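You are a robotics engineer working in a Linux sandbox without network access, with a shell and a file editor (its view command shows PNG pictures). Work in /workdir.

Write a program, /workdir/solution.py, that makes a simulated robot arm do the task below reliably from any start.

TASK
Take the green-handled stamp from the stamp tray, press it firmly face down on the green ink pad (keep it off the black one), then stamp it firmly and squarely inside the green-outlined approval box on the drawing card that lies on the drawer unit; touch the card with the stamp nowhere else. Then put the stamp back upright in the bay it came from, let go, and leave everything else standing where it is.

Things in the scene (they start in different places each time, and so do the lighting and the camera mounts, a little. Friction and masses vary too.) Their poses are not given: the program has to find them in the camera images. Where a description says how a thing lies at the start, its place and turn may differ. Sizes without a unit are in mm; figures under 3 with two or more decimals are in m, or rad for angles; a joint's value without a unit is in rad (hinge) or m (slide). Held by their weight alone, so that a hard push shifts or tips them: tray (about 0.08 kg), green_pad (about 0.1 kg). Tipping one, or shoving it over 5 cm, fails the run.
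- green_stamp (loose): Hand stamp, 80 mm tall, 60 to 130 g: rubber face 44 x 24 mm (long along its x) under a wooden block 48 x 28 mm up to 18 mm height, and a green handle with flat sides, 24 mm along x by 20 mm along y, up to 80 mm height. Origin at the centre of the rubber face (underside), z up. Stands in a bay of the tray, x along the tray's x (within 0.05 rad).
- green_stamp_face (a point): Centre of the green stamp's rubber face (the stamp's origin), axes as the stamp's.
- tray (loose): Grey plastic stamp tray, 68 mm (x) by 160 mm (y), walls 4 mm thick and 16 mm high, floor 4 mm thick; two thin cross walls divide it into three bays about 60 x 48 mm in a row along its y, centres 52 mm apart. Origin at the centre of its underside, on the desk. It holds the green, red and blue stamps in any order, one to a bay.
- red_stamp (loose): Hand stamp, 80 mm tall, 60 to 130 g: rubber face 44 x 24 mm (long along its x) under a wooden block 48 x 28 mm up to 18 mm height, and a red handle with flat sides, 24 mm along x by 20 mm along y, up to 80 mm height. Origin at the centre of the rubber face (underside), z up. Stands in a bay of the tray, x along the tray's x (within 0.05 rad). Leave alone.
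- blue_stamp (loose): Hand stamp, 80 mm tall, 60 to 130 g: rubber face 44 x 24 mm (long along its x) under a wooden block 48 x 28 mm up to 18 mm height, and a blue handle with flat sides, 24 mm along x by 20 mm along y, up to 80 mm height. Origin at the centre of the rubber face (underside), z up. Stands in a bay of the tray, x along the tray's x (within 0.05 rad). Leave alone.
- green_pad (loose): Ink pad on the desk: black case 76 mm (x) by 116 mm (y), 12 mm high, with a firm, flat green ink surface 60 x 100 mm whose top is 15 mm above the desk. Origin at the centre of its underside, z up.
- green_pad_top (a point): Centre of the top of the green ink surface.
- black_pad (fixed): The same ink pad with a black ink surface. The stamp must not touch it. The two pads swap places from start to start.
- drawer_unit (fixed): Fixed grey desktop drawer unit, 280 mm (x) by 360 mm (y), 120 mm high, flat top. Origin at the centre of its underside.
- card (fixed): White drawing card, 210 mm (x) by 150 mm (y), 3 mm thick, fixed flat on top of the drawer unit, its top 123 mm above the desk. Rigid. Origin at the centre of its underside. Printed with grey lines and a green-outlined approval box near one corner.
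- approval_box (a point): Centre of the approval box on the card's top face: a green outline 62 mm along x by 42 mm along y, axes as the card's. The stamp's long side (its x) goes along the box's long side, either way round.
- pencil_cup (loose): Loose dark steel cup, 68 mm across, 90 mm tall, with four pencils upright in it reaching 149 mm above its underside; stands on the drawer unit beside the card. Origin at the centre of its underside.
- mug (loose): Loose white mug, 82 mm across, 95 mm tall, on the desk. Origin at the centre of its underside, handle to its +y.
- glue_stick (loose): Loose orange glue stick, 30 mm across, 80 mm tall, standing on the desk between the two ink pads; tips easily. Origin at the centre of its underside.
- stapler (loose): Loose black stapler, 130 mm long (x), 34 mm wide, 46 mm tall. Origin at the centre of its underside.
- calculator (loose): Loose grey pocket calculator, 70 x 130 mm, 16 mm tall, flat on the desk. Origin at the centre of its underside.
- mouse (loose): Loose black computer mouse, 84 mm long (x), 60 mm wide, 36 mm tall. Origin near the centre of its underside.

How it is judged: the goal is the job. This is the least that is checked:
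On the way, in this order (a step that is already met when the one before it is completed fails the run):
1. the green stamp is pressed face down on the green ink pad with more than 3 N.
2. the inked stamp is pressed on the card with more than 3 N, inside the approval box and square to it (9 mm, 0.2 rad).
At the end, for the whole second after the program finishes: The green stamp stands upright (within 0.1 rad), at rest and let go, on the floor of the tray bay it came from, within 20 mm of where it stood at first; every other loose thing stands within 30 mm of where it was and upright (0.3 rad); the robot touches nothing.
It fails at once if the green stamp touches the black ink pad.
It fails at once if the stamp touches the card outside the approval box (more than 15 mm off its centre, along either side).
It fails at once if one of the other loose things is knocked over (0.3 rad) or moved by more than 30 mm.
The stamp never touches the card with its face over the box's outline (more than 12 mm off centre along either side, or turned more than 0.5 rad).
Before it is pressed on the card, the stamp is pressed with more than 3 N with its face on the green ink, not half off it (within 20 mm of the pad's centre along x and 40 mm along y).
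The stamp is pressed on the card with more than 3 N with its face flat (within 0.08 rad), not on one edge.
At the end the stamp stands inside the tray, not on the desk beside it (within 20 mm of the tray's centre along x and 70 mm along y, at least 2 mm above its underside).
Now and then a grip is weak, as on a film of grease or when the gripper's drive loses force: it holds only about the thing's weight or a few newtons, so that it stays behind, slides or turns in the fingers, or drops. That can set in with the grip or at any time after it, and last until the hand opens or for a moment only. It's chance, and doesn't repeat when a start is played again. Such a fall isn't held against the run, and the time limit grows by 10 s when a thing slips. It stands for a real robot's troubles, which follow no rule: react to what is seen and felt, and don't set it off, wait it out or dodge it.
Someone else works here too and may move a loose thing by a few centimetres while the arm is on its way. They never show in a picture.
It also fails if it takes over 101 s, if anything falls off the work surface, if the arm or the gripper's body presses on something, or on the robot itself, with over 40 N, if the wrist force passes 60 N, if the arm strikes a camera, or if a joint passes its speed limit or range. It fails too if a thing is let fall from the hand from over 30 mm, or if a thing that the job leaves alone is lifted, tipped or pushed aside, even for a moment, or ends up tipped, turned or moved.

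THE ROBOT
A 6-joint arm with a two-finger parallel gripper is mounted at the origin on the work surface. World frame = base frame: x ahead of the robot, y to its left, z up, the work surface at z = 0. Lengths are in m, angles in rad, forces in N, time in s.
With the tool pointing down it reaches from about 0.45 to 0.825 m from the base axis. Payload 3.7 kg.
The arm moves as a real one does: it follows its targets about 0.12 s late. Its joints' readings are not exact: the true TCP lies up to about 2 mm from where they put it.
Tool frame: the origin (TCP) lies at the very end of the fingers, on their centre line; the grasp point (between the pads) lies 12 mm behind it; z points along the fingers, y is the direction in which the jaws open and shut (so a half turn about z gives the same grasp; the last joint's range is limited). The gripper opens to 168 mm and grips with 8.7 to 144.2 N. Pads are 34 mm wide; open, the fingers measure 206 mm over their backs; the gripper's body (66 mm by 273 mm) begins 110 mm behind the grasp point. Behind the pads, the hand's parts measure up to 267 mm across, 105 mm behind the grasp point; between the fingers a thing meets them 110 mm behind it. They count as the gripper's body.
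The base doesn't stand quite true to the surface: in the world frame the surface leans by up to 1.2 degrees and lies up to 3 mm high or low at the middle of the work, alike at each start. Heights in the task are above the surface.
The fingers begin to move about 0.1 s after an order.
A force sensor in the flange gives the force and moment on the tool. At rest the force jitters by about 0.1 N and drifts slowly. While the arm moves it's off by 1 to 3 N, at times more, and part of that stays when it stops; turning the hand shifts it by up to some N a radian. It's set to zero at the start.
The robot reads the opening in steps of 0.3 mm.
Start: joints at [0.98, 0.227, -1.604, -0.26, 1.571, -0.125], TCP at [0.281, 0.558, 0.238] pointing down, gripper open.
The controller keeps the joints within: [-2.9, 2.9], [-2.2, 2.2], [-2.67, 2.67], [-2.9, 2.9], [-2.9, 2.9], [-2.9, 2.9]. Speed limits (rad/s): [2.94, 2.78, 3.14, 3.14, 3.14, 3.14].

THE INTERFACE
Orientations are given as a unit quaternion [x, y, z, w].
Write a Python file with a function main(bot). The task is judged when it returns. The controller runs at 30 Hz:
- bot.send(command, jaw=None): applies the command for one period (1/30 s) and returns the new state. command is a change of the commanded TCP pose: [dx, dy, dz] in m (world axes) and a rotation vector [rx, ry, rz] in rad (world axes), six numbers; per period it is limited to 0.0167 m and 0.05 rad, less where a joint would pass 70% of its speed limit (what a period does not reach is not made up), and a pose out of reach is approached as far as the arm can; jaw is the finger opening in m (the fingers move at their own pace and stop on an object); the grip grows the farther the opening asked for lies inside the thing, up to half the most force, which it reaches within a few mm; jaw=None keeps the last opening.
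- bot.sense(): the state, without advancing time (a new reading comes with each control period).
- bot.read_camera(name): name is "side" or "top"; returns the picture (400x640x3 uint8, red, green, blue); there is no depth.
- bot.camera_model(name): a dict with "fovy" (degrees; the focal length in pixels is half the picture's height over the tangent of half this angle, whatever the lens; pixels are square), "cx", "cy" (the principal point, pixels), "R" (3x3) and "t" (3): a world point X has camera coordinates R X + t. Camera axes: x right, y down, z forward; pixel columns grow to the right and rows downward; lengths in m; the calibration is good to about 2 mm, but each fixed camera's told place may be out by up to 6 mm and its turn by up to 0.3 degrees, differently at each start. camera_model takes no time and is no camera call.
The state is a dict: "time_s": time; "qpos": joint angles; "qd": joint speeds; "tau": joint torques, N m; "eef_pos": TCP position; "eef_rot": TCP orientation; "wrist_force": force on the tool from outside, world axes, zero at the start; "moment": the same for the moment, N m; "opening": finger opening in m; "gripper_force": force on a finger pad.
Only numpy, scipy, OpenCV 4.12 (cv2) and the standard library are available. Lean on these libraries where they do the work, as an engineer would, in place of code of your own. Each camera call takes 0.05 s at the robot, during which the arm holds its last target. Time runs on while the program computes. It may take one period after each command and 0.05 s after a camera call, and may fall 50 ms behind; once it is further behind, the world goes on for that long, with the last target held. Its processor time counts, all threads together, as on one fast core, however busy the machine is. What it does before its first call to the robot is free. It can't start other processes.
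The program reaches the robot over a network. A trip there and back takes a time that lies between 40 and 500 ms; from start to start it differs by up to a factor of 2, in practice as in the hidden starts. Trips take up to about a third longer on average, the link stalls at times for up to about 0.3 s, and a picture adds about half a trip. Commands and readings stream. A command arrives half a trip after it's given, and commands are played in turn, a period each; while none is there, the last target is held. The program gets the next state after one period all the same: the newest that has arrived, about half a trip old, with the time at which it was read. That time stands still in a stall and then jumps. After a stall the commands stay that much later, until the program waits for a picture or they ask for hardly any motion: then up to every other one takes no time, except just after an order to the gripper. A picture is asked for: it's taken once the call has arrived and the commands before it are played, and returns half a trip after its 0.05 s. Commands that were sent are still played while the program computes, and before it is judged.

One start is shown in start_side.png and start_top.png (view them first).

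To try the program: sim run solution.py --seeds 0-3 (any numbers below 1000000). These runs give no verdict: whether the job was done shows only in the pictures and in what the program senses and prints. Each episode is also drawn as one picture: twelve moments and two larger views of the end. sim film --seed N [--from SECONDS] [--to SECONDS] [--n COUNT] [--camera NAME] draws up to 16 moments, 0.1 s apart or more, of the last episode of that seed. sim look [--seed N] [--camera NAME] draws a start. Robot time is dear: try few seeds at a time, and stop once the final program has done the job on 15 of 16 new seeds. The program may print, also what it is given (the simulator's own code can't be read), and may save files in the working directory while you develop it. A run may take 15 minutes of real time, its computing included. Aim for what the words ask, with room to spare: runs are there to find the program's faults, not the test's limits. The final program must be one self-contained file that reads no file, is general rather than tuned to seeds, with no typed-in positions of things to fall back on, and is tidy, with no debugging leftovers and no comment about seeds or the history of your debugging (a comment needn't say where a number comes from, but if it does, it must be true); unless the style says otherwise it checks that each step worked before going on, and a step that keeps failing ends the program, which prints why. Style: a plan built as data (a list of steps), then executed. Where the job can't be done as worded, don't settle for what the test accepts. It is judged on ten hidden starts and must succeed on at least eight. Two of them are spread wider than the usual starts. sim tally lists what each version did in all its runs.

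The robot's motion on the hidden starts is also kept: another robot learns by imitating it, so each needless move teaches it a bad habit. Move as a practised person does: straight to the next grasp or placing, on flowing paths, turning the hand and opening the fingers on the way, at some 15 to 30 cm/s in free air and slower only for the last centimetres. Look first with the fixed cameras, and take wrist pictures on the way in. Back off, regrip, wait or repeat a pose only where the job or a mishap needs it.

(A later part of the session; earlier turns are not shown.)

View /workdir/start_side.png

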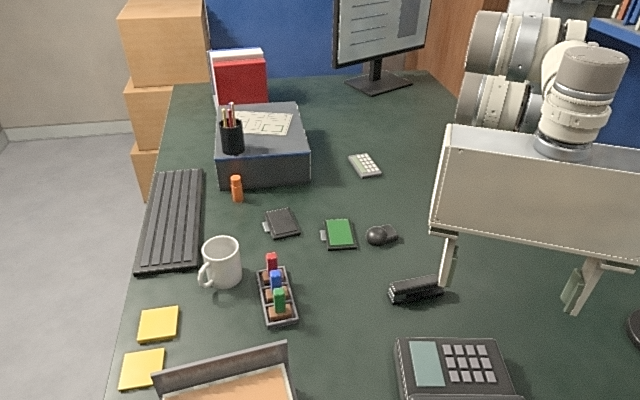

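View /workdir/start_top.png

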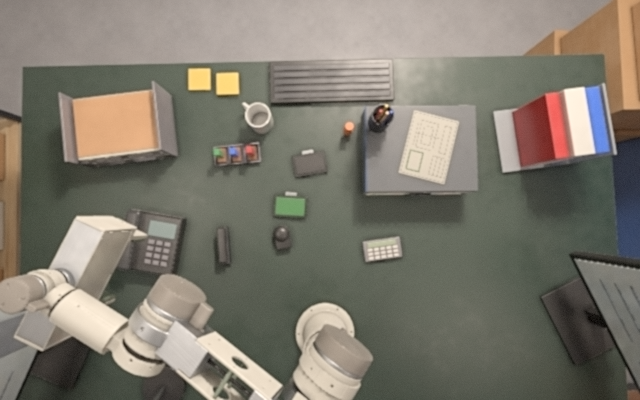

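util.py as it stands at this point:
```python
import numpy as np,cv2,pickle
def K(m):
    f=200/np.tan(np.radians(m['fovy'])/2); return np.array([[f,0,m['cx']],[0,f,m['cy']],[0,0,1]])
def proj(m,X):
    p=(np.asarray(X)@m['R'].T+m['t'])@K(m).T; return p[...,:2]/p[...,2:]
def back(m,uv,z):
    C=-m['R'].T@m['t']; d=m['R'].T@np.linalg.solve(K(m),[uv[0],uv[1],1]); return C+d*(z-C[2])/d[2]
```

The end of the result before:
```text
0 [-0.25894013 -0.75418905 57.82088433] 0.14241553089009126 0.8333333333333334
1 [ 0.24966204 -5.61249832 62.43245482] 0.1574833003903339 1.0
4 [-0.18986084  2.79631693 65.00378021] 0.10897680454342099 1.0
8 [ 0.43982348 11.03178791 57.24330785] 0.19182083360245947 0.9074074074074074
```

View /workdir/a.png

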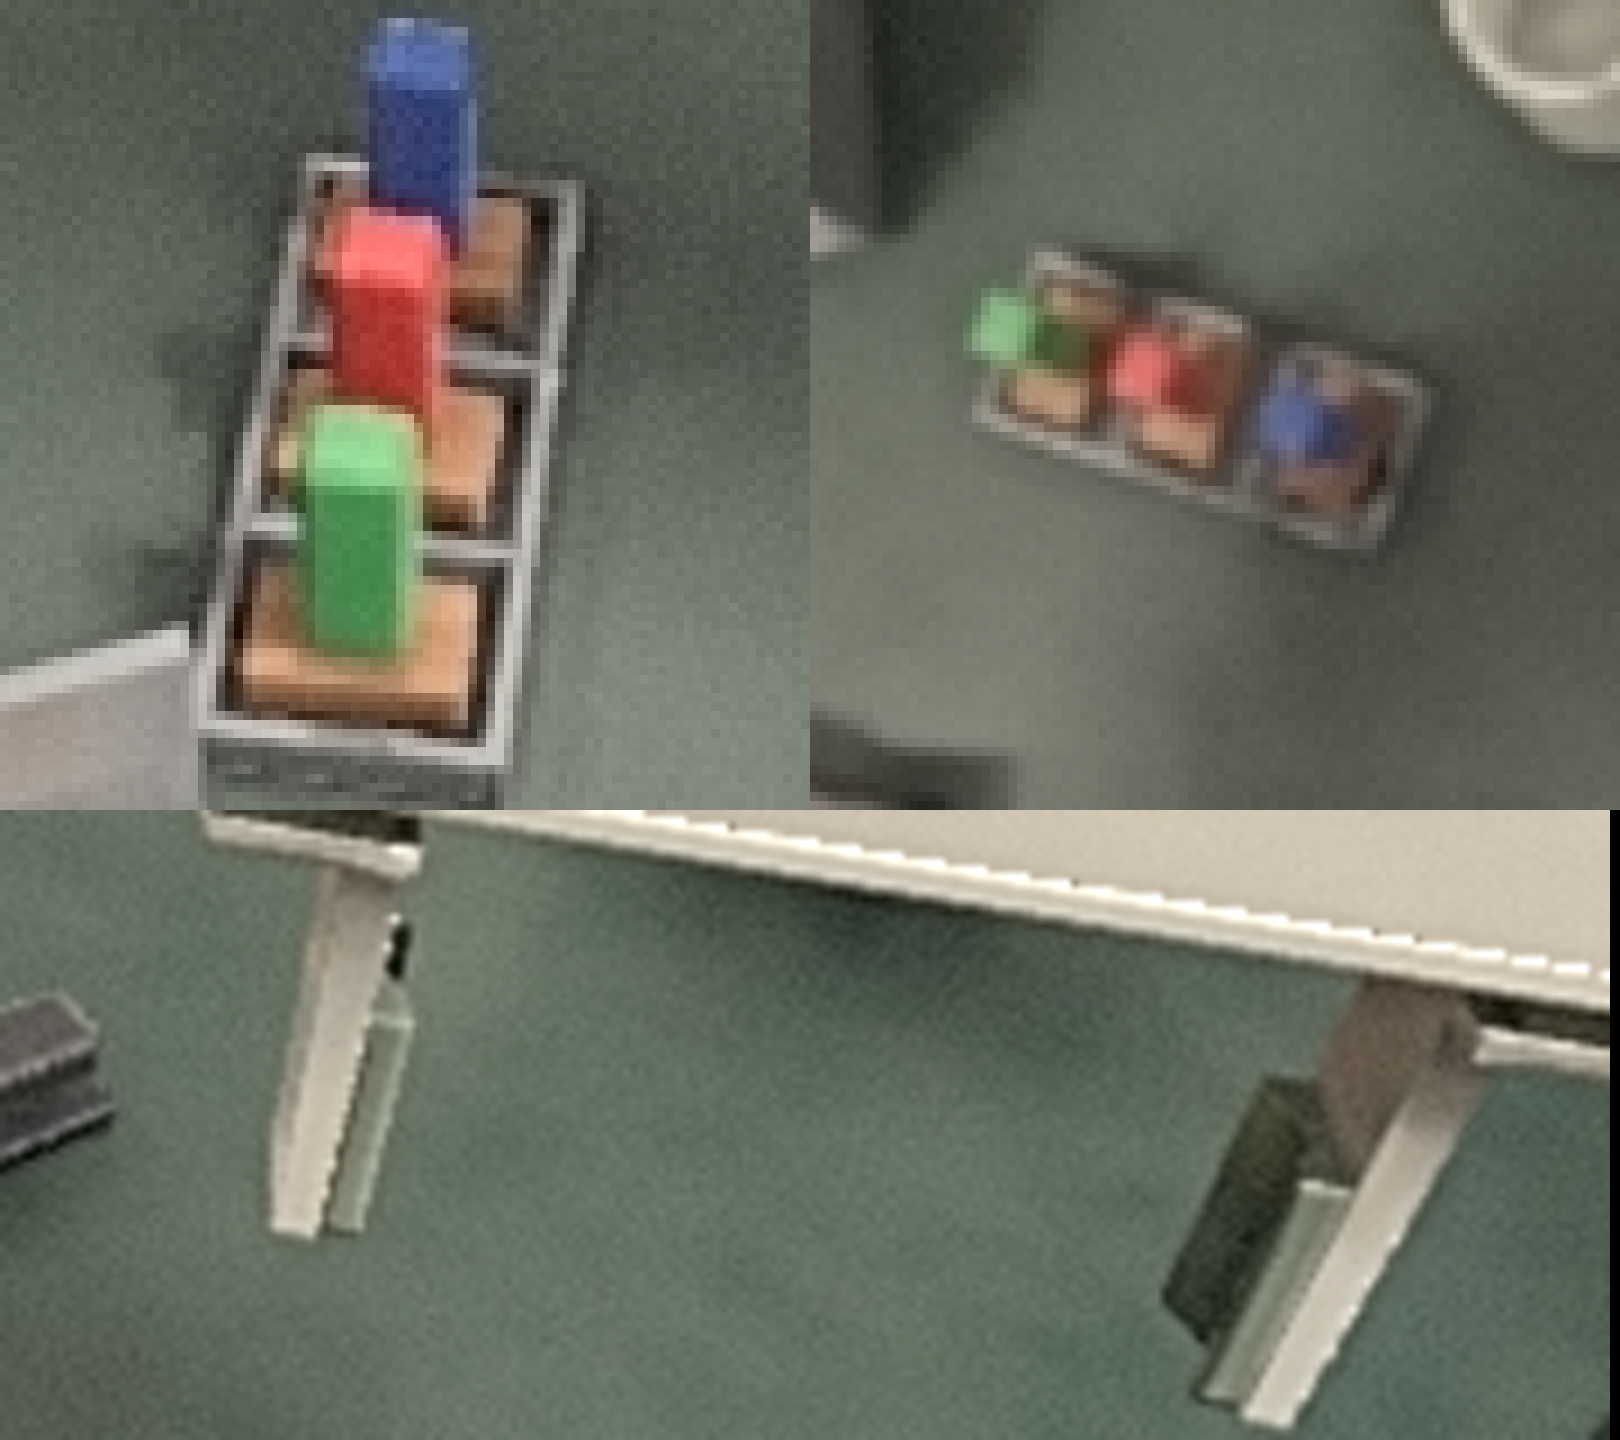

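```bash
cd /workdir; python3 - <<'E'
from util import *
d=pickle.load(open('data/g0.pkl','rb'))
for uv,z in [((215,200),0),((225,140),0),((310,125),0),((325,210),0),((430,235),0),((385,180),.12),((192,161),.084),((282,184),.015),((423,180),.123),((370,130),.21)]: print(uv,back(d['top_m'],uv,z).round(3))
E
cat > probe.py <<'E'
import numpy as np, pickle
from scipy.spatial.transform import Rotation as Ro
def main(bot):
    s=bot.sense(); P=s['eef_pos'].copy(); R=Ro.from_quat(s['eef_rot']); log=[]; pics=[]
    def step(p,r,jaw=None):
        nonlocal P,R
        s=bot.send(np.r_[p-P,(r*R.inv()).as_rotvec()],jaw); P=np.array(p);R=r; log.append((P.copy(),jaw,s)); return s
    D=Ro.from_matrix([[0,1,0],[1,0,0],[0,0,-1]])
    def go(p,jaw=None,v=.25):
        p=np.array(p,float);p0=P.copy();r0=R;w=(D*r0.inv()).as_rotvec()
        n=int(max(np.linalg.norm(p-p0)/v*1.5,.4)*30)
        for i in range(1,n+1):
            u=i/n;u=u*u*(3-2*u); s=step(p0+(p-p0)*u,Ro.from_rotvec(w*u)*r0,jaw)
    def hold(n,jaw=None):
        for i in range(n): s=step(P,R,jaw)
        return s
    def pic():
        pics.append((bot.read_camera('side'),bot.read_camera('top'),bot.sense()))
    go([.55,.35,.16],.06); hold(8); pic()
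    for x,y,z in [(.53,.33,0),(.75,.30,0),(.79,.05,0),(.50,.0,0),(.56,-.18,.12)]:
        go([x,y,.17],.02); go([x,y,z+.012]); s=hold(10); f0=s['wrist_force'][2]; 
        if z>0 or y==.05: pic()
        for i in range(200):
            s=step(P-[0,0,.006/30],R)
            if s['wrist_force'][2]-f0>2: break
        s=hold(12); print(x,y,'cmd',P.round(4),'eef',s['eef_pos'].round(4),'F',s['wrist_force'].round(1),f0)
        go([x,y,.17])
    pickle.dump((log,pics,bot.camera_model('side'),bot.camera_model('top')),open('/workdir/data/probe.pkl','wb'))
E
```

```text
(215, 200) [0.461 0.368 0.   ]
(225, 140) [0.671 0.336 0.   ]
(310, 125) [0.723 0.039 0.   ]
(325, 210) [ 0.424 -0.011  0.   ]
(430, 235) [ 0.335 -0.375  0.   ]
(385, 180) [ 0.514 -0.198  0.12 ]
(192, 161) [0.583 0.42  0.084]
(282, 184) [0.514 0.136 0.015]
(423, 180) [ 0.513 -0.317  0.123]
(370, 130) [ 0.651 -0.139  0.21 ]
```

```bash
cd /workdir; python3 - <<'E'
from util import *
d=pickle.load(open('data/g0.pkl','rb')); im=d['top'][...,::-1].copy()
pts=[(.48,.37,0),(.68,.37,0),(.76,.06,0),(.48,-.0,0),(.53,-.20,.12)]
for p in pts: cv2.circle(im,tuple(proj(d['top_m'],p).round().astype(int)),7,(0,0,255),1)
cv2.imwrite('a.png',cv2.resize(im[50:300,120:530],None,fx=3,fy=3))
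s=open('probe.py').read().replace("[(.53,.33,0),(.75,.30,0),(.79,.05,0),(.50,.0,0),(.56,-.18,.12)]",str(pts)).replace("y==.05","y==.06").replace("z+.012","z+.016").replace("go([.55,.35,.16],.06)","go([.583,.42,.16],.06);go([.583,.42,.11])").replace("    for x,y,z in","    go([.583,.42,.17])\n    for x,y,z in")
open('probe.py','w').write(s)
E
```

View /workdir/a.png

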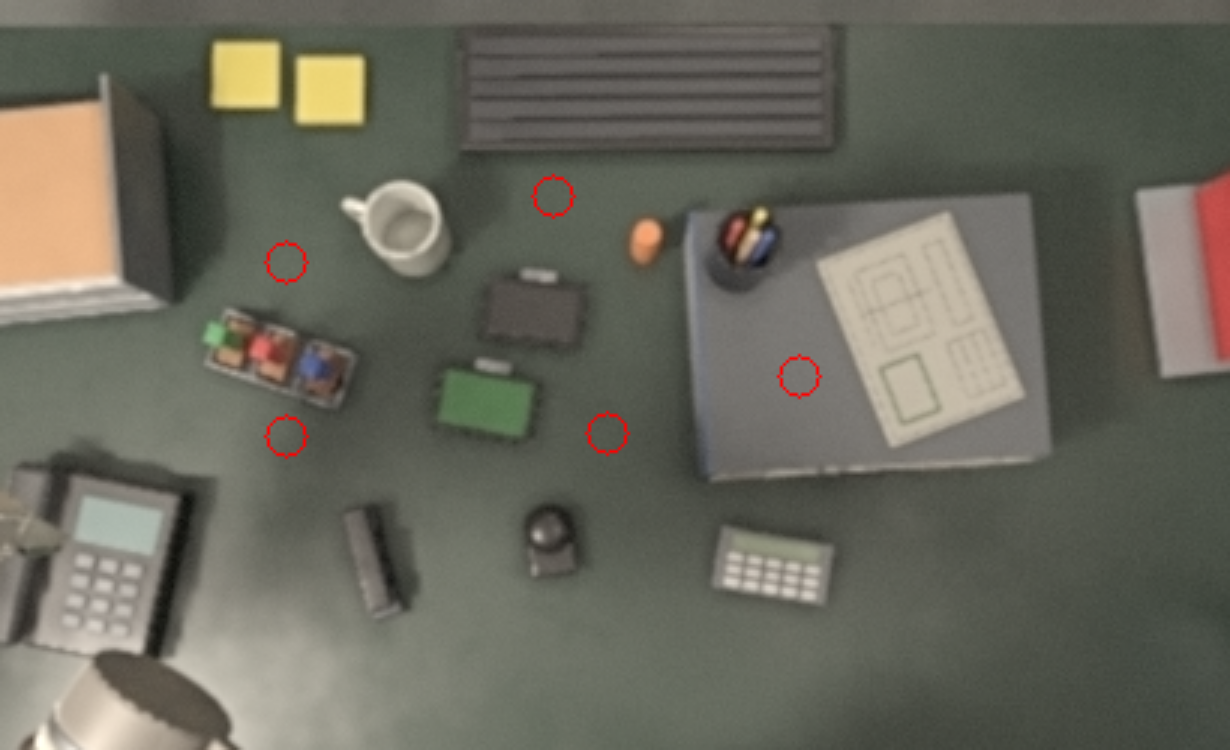

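```bash
cd /workdir; sed -i 's/(0.53, -0.2, 0.12)/(0.50, -0.24, 0.12)/' probe.py; sim run probe.py --seeds 0; python3 - <<'E'
import pickle,numpy as np,cv2
log,pics,ms,mt=pickle.load(open('data/probe.pkl','rb'))
F=np.array([l[2]['wrist_force'] for l in log]);P=np.array([l[0] for l in log]);E=np.array([l[2]['eef_pos'] for l in log]);T=np.array([l[2]['time_s'] for l in log])
for i in range(0,50,2): print(i,round(T[i],3),P[i].round(4),E[i].round(4),round(log[i][2]['opening'],4),F[i].round(1))
k=np.where((F[1:,2]>3)&(F[:-1,2]<=3))[0]; print(k)
for i in range(k[0]-8,k[0]+22): print(i,round(T[i],3),P[i,2].round(4),E[i].round(4),F[i].round(1))
cv2.imwrite('a.png',np.vstack([np.hstack([p[0],p[1]])[...,::-1] for p in pics]))
E
```

View /workdir/a.png

```text
seed 0: stopped at 10.09 s: the force at the wrist passed 60 N (10.09 s)
  peaks (forces smoothed over 0.04 s; joint_speed as a share of its limit): {'wrist_N': 61.95, 'joint_speed': 0.31}
seed 0 drawn, picture: /workdir/pics/film_9_0.png
1 run
Traceback (most recent call last):
  File "<stdin>", line 2, in <module>
FileNotFoundError: [Errno 2] No such file or directory: 'data/probe.pkl'
```

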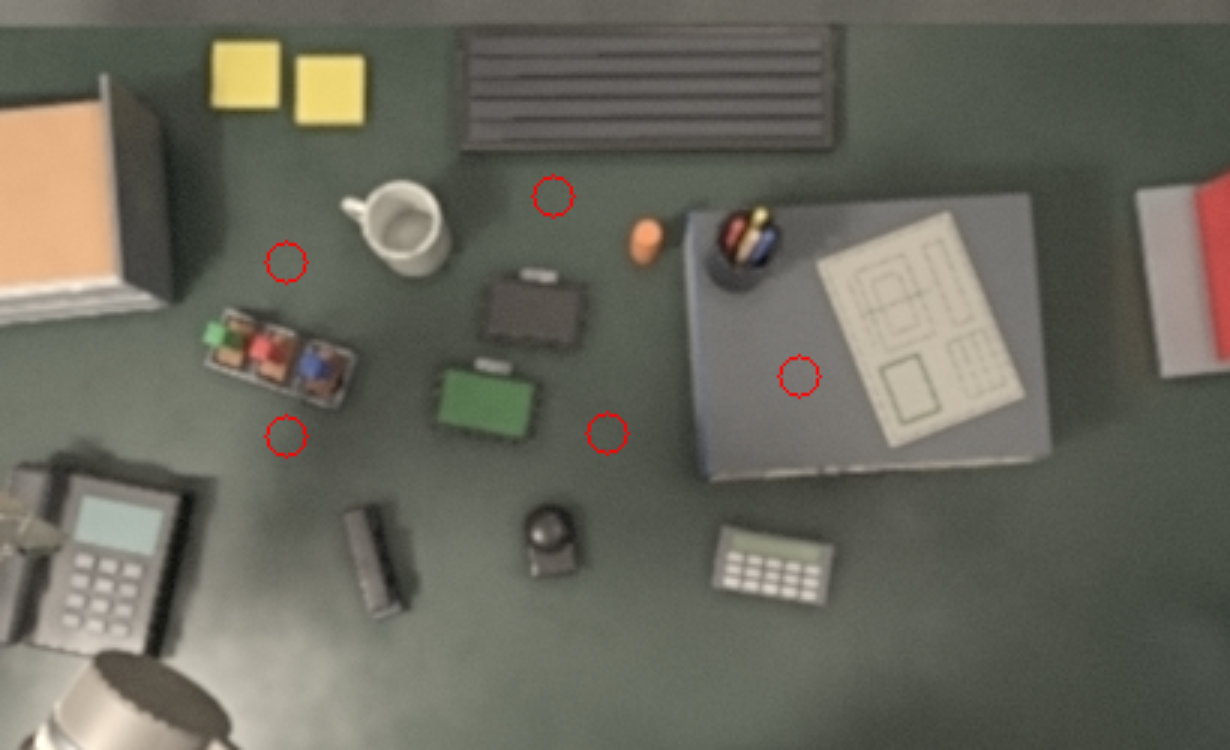

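View /workdir/pics/film_9_0.png

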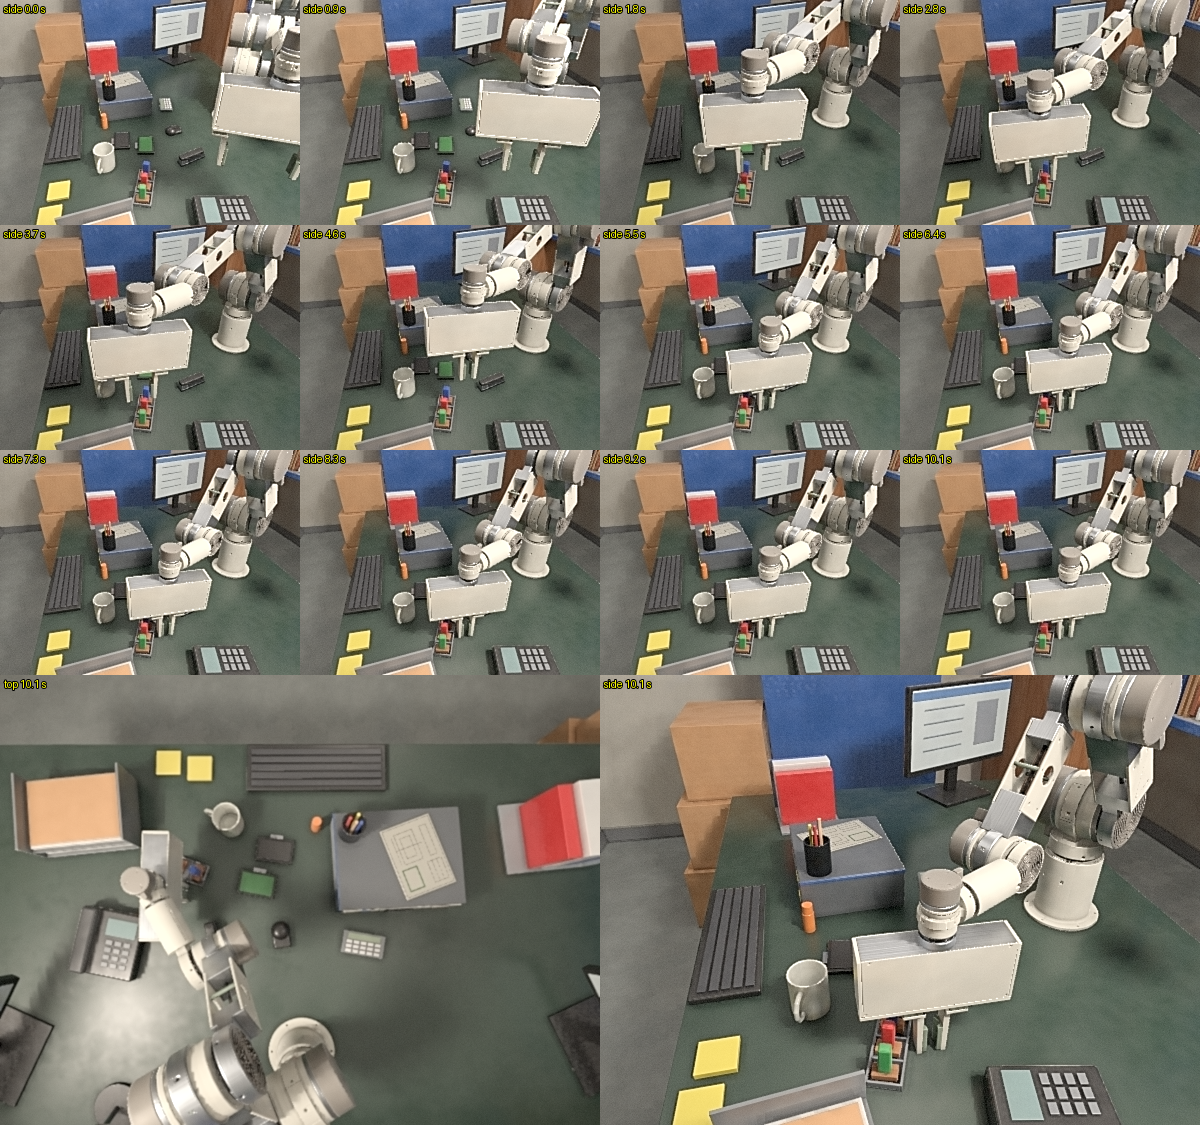

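```bash
cd /workdir; python3 - <<'E'
s=open('probe.py').read()
a=s.index("        go([x,y,.17],.02)")
s=s[:a]+'''        zg={.37:-.002,.06:.006,0:.004,-.24:.010}[y]+(.004 if x==.68 else 0)
        go([x,y,.17],.02); go([x,y,z+zg+.02]); s=hold(4); f0=s['wrist_force'][2]; save()
        if z>0 or y==.06: pic()
        go([x,y,z+zg],v=.03); s=hold(6); f0=s['wrist_force'][2]
        for i in range(260):
            s=step(P-[0,0,.003/30],R)
            if s['wrist_force'][2]-f0>1.5: break
        print(x,y,'cmd',P.round(4),'eef',s['eef_pos'].round(4),'F',s['wrist_force'].round(1),f0)
        step(P+[0,0,.0003],R); s=hold(12); print('  ',s['eef_pos'].round(4),s['wrist_force'].round(1)); save()
        go([x,y,.17])
    save()
'''
s=s.replace("    go([.583,.42,.16]","    def save(): pickle.dump((log,pics,bot.camera_model('side'),bot.camera_model('top')),open('/workdir/data/probe.pkl','wb'))\n    go([.583,.42,.16]").replace("(0.68, 0.37, 0), ","")
s=s.replace("{.37:-.002,.06:.006,0:.004,-.24:.010}","{.37:-.002,.06:.008,0:.006,-.24:.012}")
open('probe.py','w').write(s)
E
sim run probe.py --seeds 0; python3 - <<'E'
import pickle,numpy as np,cv2
log,pics,ms,mt=pickle.load(open('data/probe.pkl','rb'))
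F=np.array([l[2]['wrist_force'] for l in log]);P=np.array([l[0] for l in log]);E=np.array([l[2]['eef_pos'] for l in log]);T=np.array([l[2]['time_s'] for l in log])
for i in range(0,90,4): print(i,round(T[i],3),P[i].round(4),E[i].round(4),round(log[i][2]['opening'],4),F[i].round(1))
k=np.where((F[1:,2]>5)&(F[:-1,2]<=5))[0]; print(k)
for i in range(k[0]-8,k[0]+22): print(i,round(T[i],3),P[i,2].round(4),E[i].round(5),F[i].round(1))
cv2.imwrite('a.png',np.vstack([np.hstack([p[0],p[1]])[...,::-1] for p in pics]))
E
```

View /workdir/a.png

```text
seed 0: stopped at 29.08 s: the force at the wrist passed 60 N (29.08 s)
  peaks (forces smoothed over 0.04 s; joint_speed as a share of its limit): {'wrist_N': 61.49, 'joint_speed': 0.34}
  printed:
    0.48 0.37 cmd [ 0.48   0.37  -0.009] eef [ 0.4801  0.3702 -0.0077] F [-5.2 -1.3  4.3] 0.13313476122392837
       [ 0.4802  0.3702 -0.0078] [-18.4 -10.8  25.7]
    0.76 0.06 cmd [ 0.76    0.06   -0.0055] eef [ 0.7601  0.0602 -0.0041] F [-4.2  0.   2.6] -0.13018301805459004
       [ 0.7602  0.0602 -0.0042] [-16.6   0.5  15.3]
    0.48 -0.0 cmd [ 0.48    0.     -0.0041] eef [ 4.802e-01  2.000e-04 -2.100e-03] F [-6.1  0.8  5.5] -0.3936920155971878
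seed 0 drawn, picture: /workdir/pics/film_10_0.png
1 run
0 0.0 [0.2808 0.5582 0.2379] [0.2806 0.5583 0.238 ] 0.1681 [0. 0. 0.]
4 0.092 [0.2864 0.5556 0.2365] [0.2806 0.5583 0.238 ] 0.1681 [-0.2 -0.1  0.2]
8 0.217 [0.2984 0.5501 0.2334] [0.2807 0.5582 0.238 ] 0.1661 [-0.8  0.4 -0.2]
12 0.358 [0.3159 0.5421 0.2289] [0.286  0.5568 0.2383] 0.1475 [-1.7  1.4  1.1]
16 0.492 [0.338  0.532  0.2232] [0.298  0.5511 0.235 ] 0.1268 [-1.   0.9  0.2]
20 0.625 [0.3634 0.5204 0.2166] [0.3155 0.543  0.2303] 0.1058 [-2.2  0.8 -0.4]
24 0.758 [0.3913 0.5076 0.2094] [0.3373 0.533  0.2248] 0.0851 [-3.4 -0.6  1. ]
28 0.892 [0.4207 0.4942 0.2019] [0.3621 0.5208 0.2174] 0.0647 [-2.1 -0.5 -1.4]
32 1.025 [0.4503 0.4807 0.1942] [0.3898 0.508  0.21  ] 0.0603 [ 0.3  1.3 -0.1]
36 1.158 [0.4794 0.4674 0.1867] [0.4191 0.4945 0.2025] 0.06 [-1.6  0.4 -0. ]
40 1.283 [0.5068 0.4548 0.1797] [0.4469 0.4817 0.1953] 0.06 [-3.2  0.3  0.3]
44 1.425 [0.5315 0.4435 0.1733] [0.4778 0.4673 0.1871] 0.06 [-2.1 -0.1 -1.6]
48 1.558 [0.5525 0.4339 0.1679] [0.5053 0.4546 0.1798] 0.06 [-3.5  0.6  0. ]
52 1.692 [0.5688 0.4265 0.1637] [0.5301 0.4431 0.1732] 0.06 [-2.7 -0.6 -0.9]
56 1.825 [0.5793 0.4217 0.161 ] [0.5514 0.4332 0.1675] 0.06 [-2.6 -0.   0. ]
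60 1.958 [0.583 0.42  0.16 ] [0.5683 0.4257 0.1633] 0.06 [-2.  -1.  -0.4]
64 2.092 [0.583 0.42  0.147] [0.5789 0.4209 0.1605] 0.06 [-2.7 -0.5 -0.7]
68 2.225 [0.583 0.42  0.123] [0.5827 0.4198 0.1595] 0.06 [-4.6 -0.7 -0.3]
72 2.358 [0.583 0.42  0.11 ] [0.585  0.4212 0.1519] 0.06 [-3.7  0.5  2.6]
76 2.492 [0.583 0.42  0.11 ] [0.5838 0.4205 0.1275] 0.06 [-4.4 -0.2 -1.5]
80 2.625 [0.583 0.42  0.11 ] [0.5817 0.4193 0.1095] 0.06 [-3.6 -0.7 -3.3]
84 3.342 [0.583  0.42   0.1256] [0.5834 0.4203 0.1112] 0.06 [-3.5 -0.3 -0.2]
88 3.467 [0.583  0.42   0.1544] [0.583  0.4202 0.1109] 0.06 [-3.5  0.5 -0.5]
[248 568]
240 8.542 -0.0082 [ 0.48008  0.37017 -0.00689] [-3.3  0.   0.3]
241 8.575 -0.0083 [ 0.48009  0.37017 -0.00699] [-3.5 -0.2  0.1]
242 8.608 -0.0084 [ 0.48008  0.37016 -0.00709] [-3.5 -0.3  0.1]
243 8.642 -0.0085 [ 0.48008  0.37017 -0.00719] [-3.7 -0.3  0.1]
244 8.675 -0.0086 [ 0.48008  0.37016 -0.0073 ] [-3.6 -0.2 -0.1]
245 8.708 -0.0087 [ 0.48008  0.37016 -0.0074 ] [-3.4 -0.4  0.3]
246 8.742 -0.0088 [ 0.48007  0.37015 -0.00751] [-3.5 -0.2  0.3]
247 8.775 -0.0089 [ 0.48007  0.37016 -0.00761] [-2.9 -0.2  0.1]
248 8.808 -0.009 [ 0.4801   0.37017 -0.00767] [-5.2 -1.3  4.3]
249 8.842 -0.0087 [ 0.48013  0.37019 -0.00771] [-8.4 -3.4  9.5]
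250 8.875 -0.0087 [ 0.48014  0.37019 -0.00773] [-10.6  -5.3  12.7]
251 8.908 -0.0087 [ 0.48017  0.3702  -0.00774] [-12.3  -6.5  15.2]
252 8.942 -0.0087 [ 0.48019  0.3702  -0.00776] [-13.7  -7.7  17.4]
253 8.975 -0.0087 [ 0.4802   0.37021 -0.00776] [-16.   -9.5  20.8]
254 9.008 -0.0087 [ 0.4802   0.37021 -0.0078 ] [-18.2 -10.5  24.8]
255 9.042 -0.0087 [ 0.48023  0.37023 -0.00777] [-18.5 -10.9  25.9]
256 9.075 -0.0087 [ 0.48021  0.37022 -0.00779] [-18.2 -10.8  25.8]
257 9.108 -0.0087 [ 0.48024  0.37023 -0.00776] [-18.4 -10.9  25.8]
258 9.142 -0.0087 [ 0.4802   0.37022 -0.0078 ] [-18.3 -10.5  25.9]
259 9.167 -0.0087 [ 0.48023  0.37022 -0.00778] [-18.3 -10.8  25.8]
260 9.208 -0.0087 [ 0.48021  0.37022 -0.00779] [-18.5 -10.9  25.7]
261 9.242 -0.0087 [ 0.48023  0.37022 -0.00777] [-18.4 -10.8  25.7]
262 9.275 -0.0082 [ 0.48022  0.37022 -0.00777] [-18.2 -10.5  25.9]
263 9.308 -0.0067 [ 0.48021  0.37023 -0.00778] [-18.2 -11.   25.8]
264 9.342 -0.0043 [ 0.48023  0.37023 -0.00777] [-18.1 -10.7  25.6]
265 9.367 -0.001 [ 0.48022  0.3702  -0.00778] [-18.  -10.9  25.6]
266 9.408 0.003 [ 0.48021  0.37023 -0.00778] [-18.3 -10.6  25.8]
267 9.442 0.0078 [ 0.48024  0.37021 -0.00778] [-18.4 -10.7  26.1]
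268 9.45 0.0132 [ 0.4802   0.37022 -0.00779] [-18.2 -10.8  25.6]
269 9.45 0.0192 [ 0.4802   0.37022 -0.00779] [-18.2 -10.8  25.6]
```

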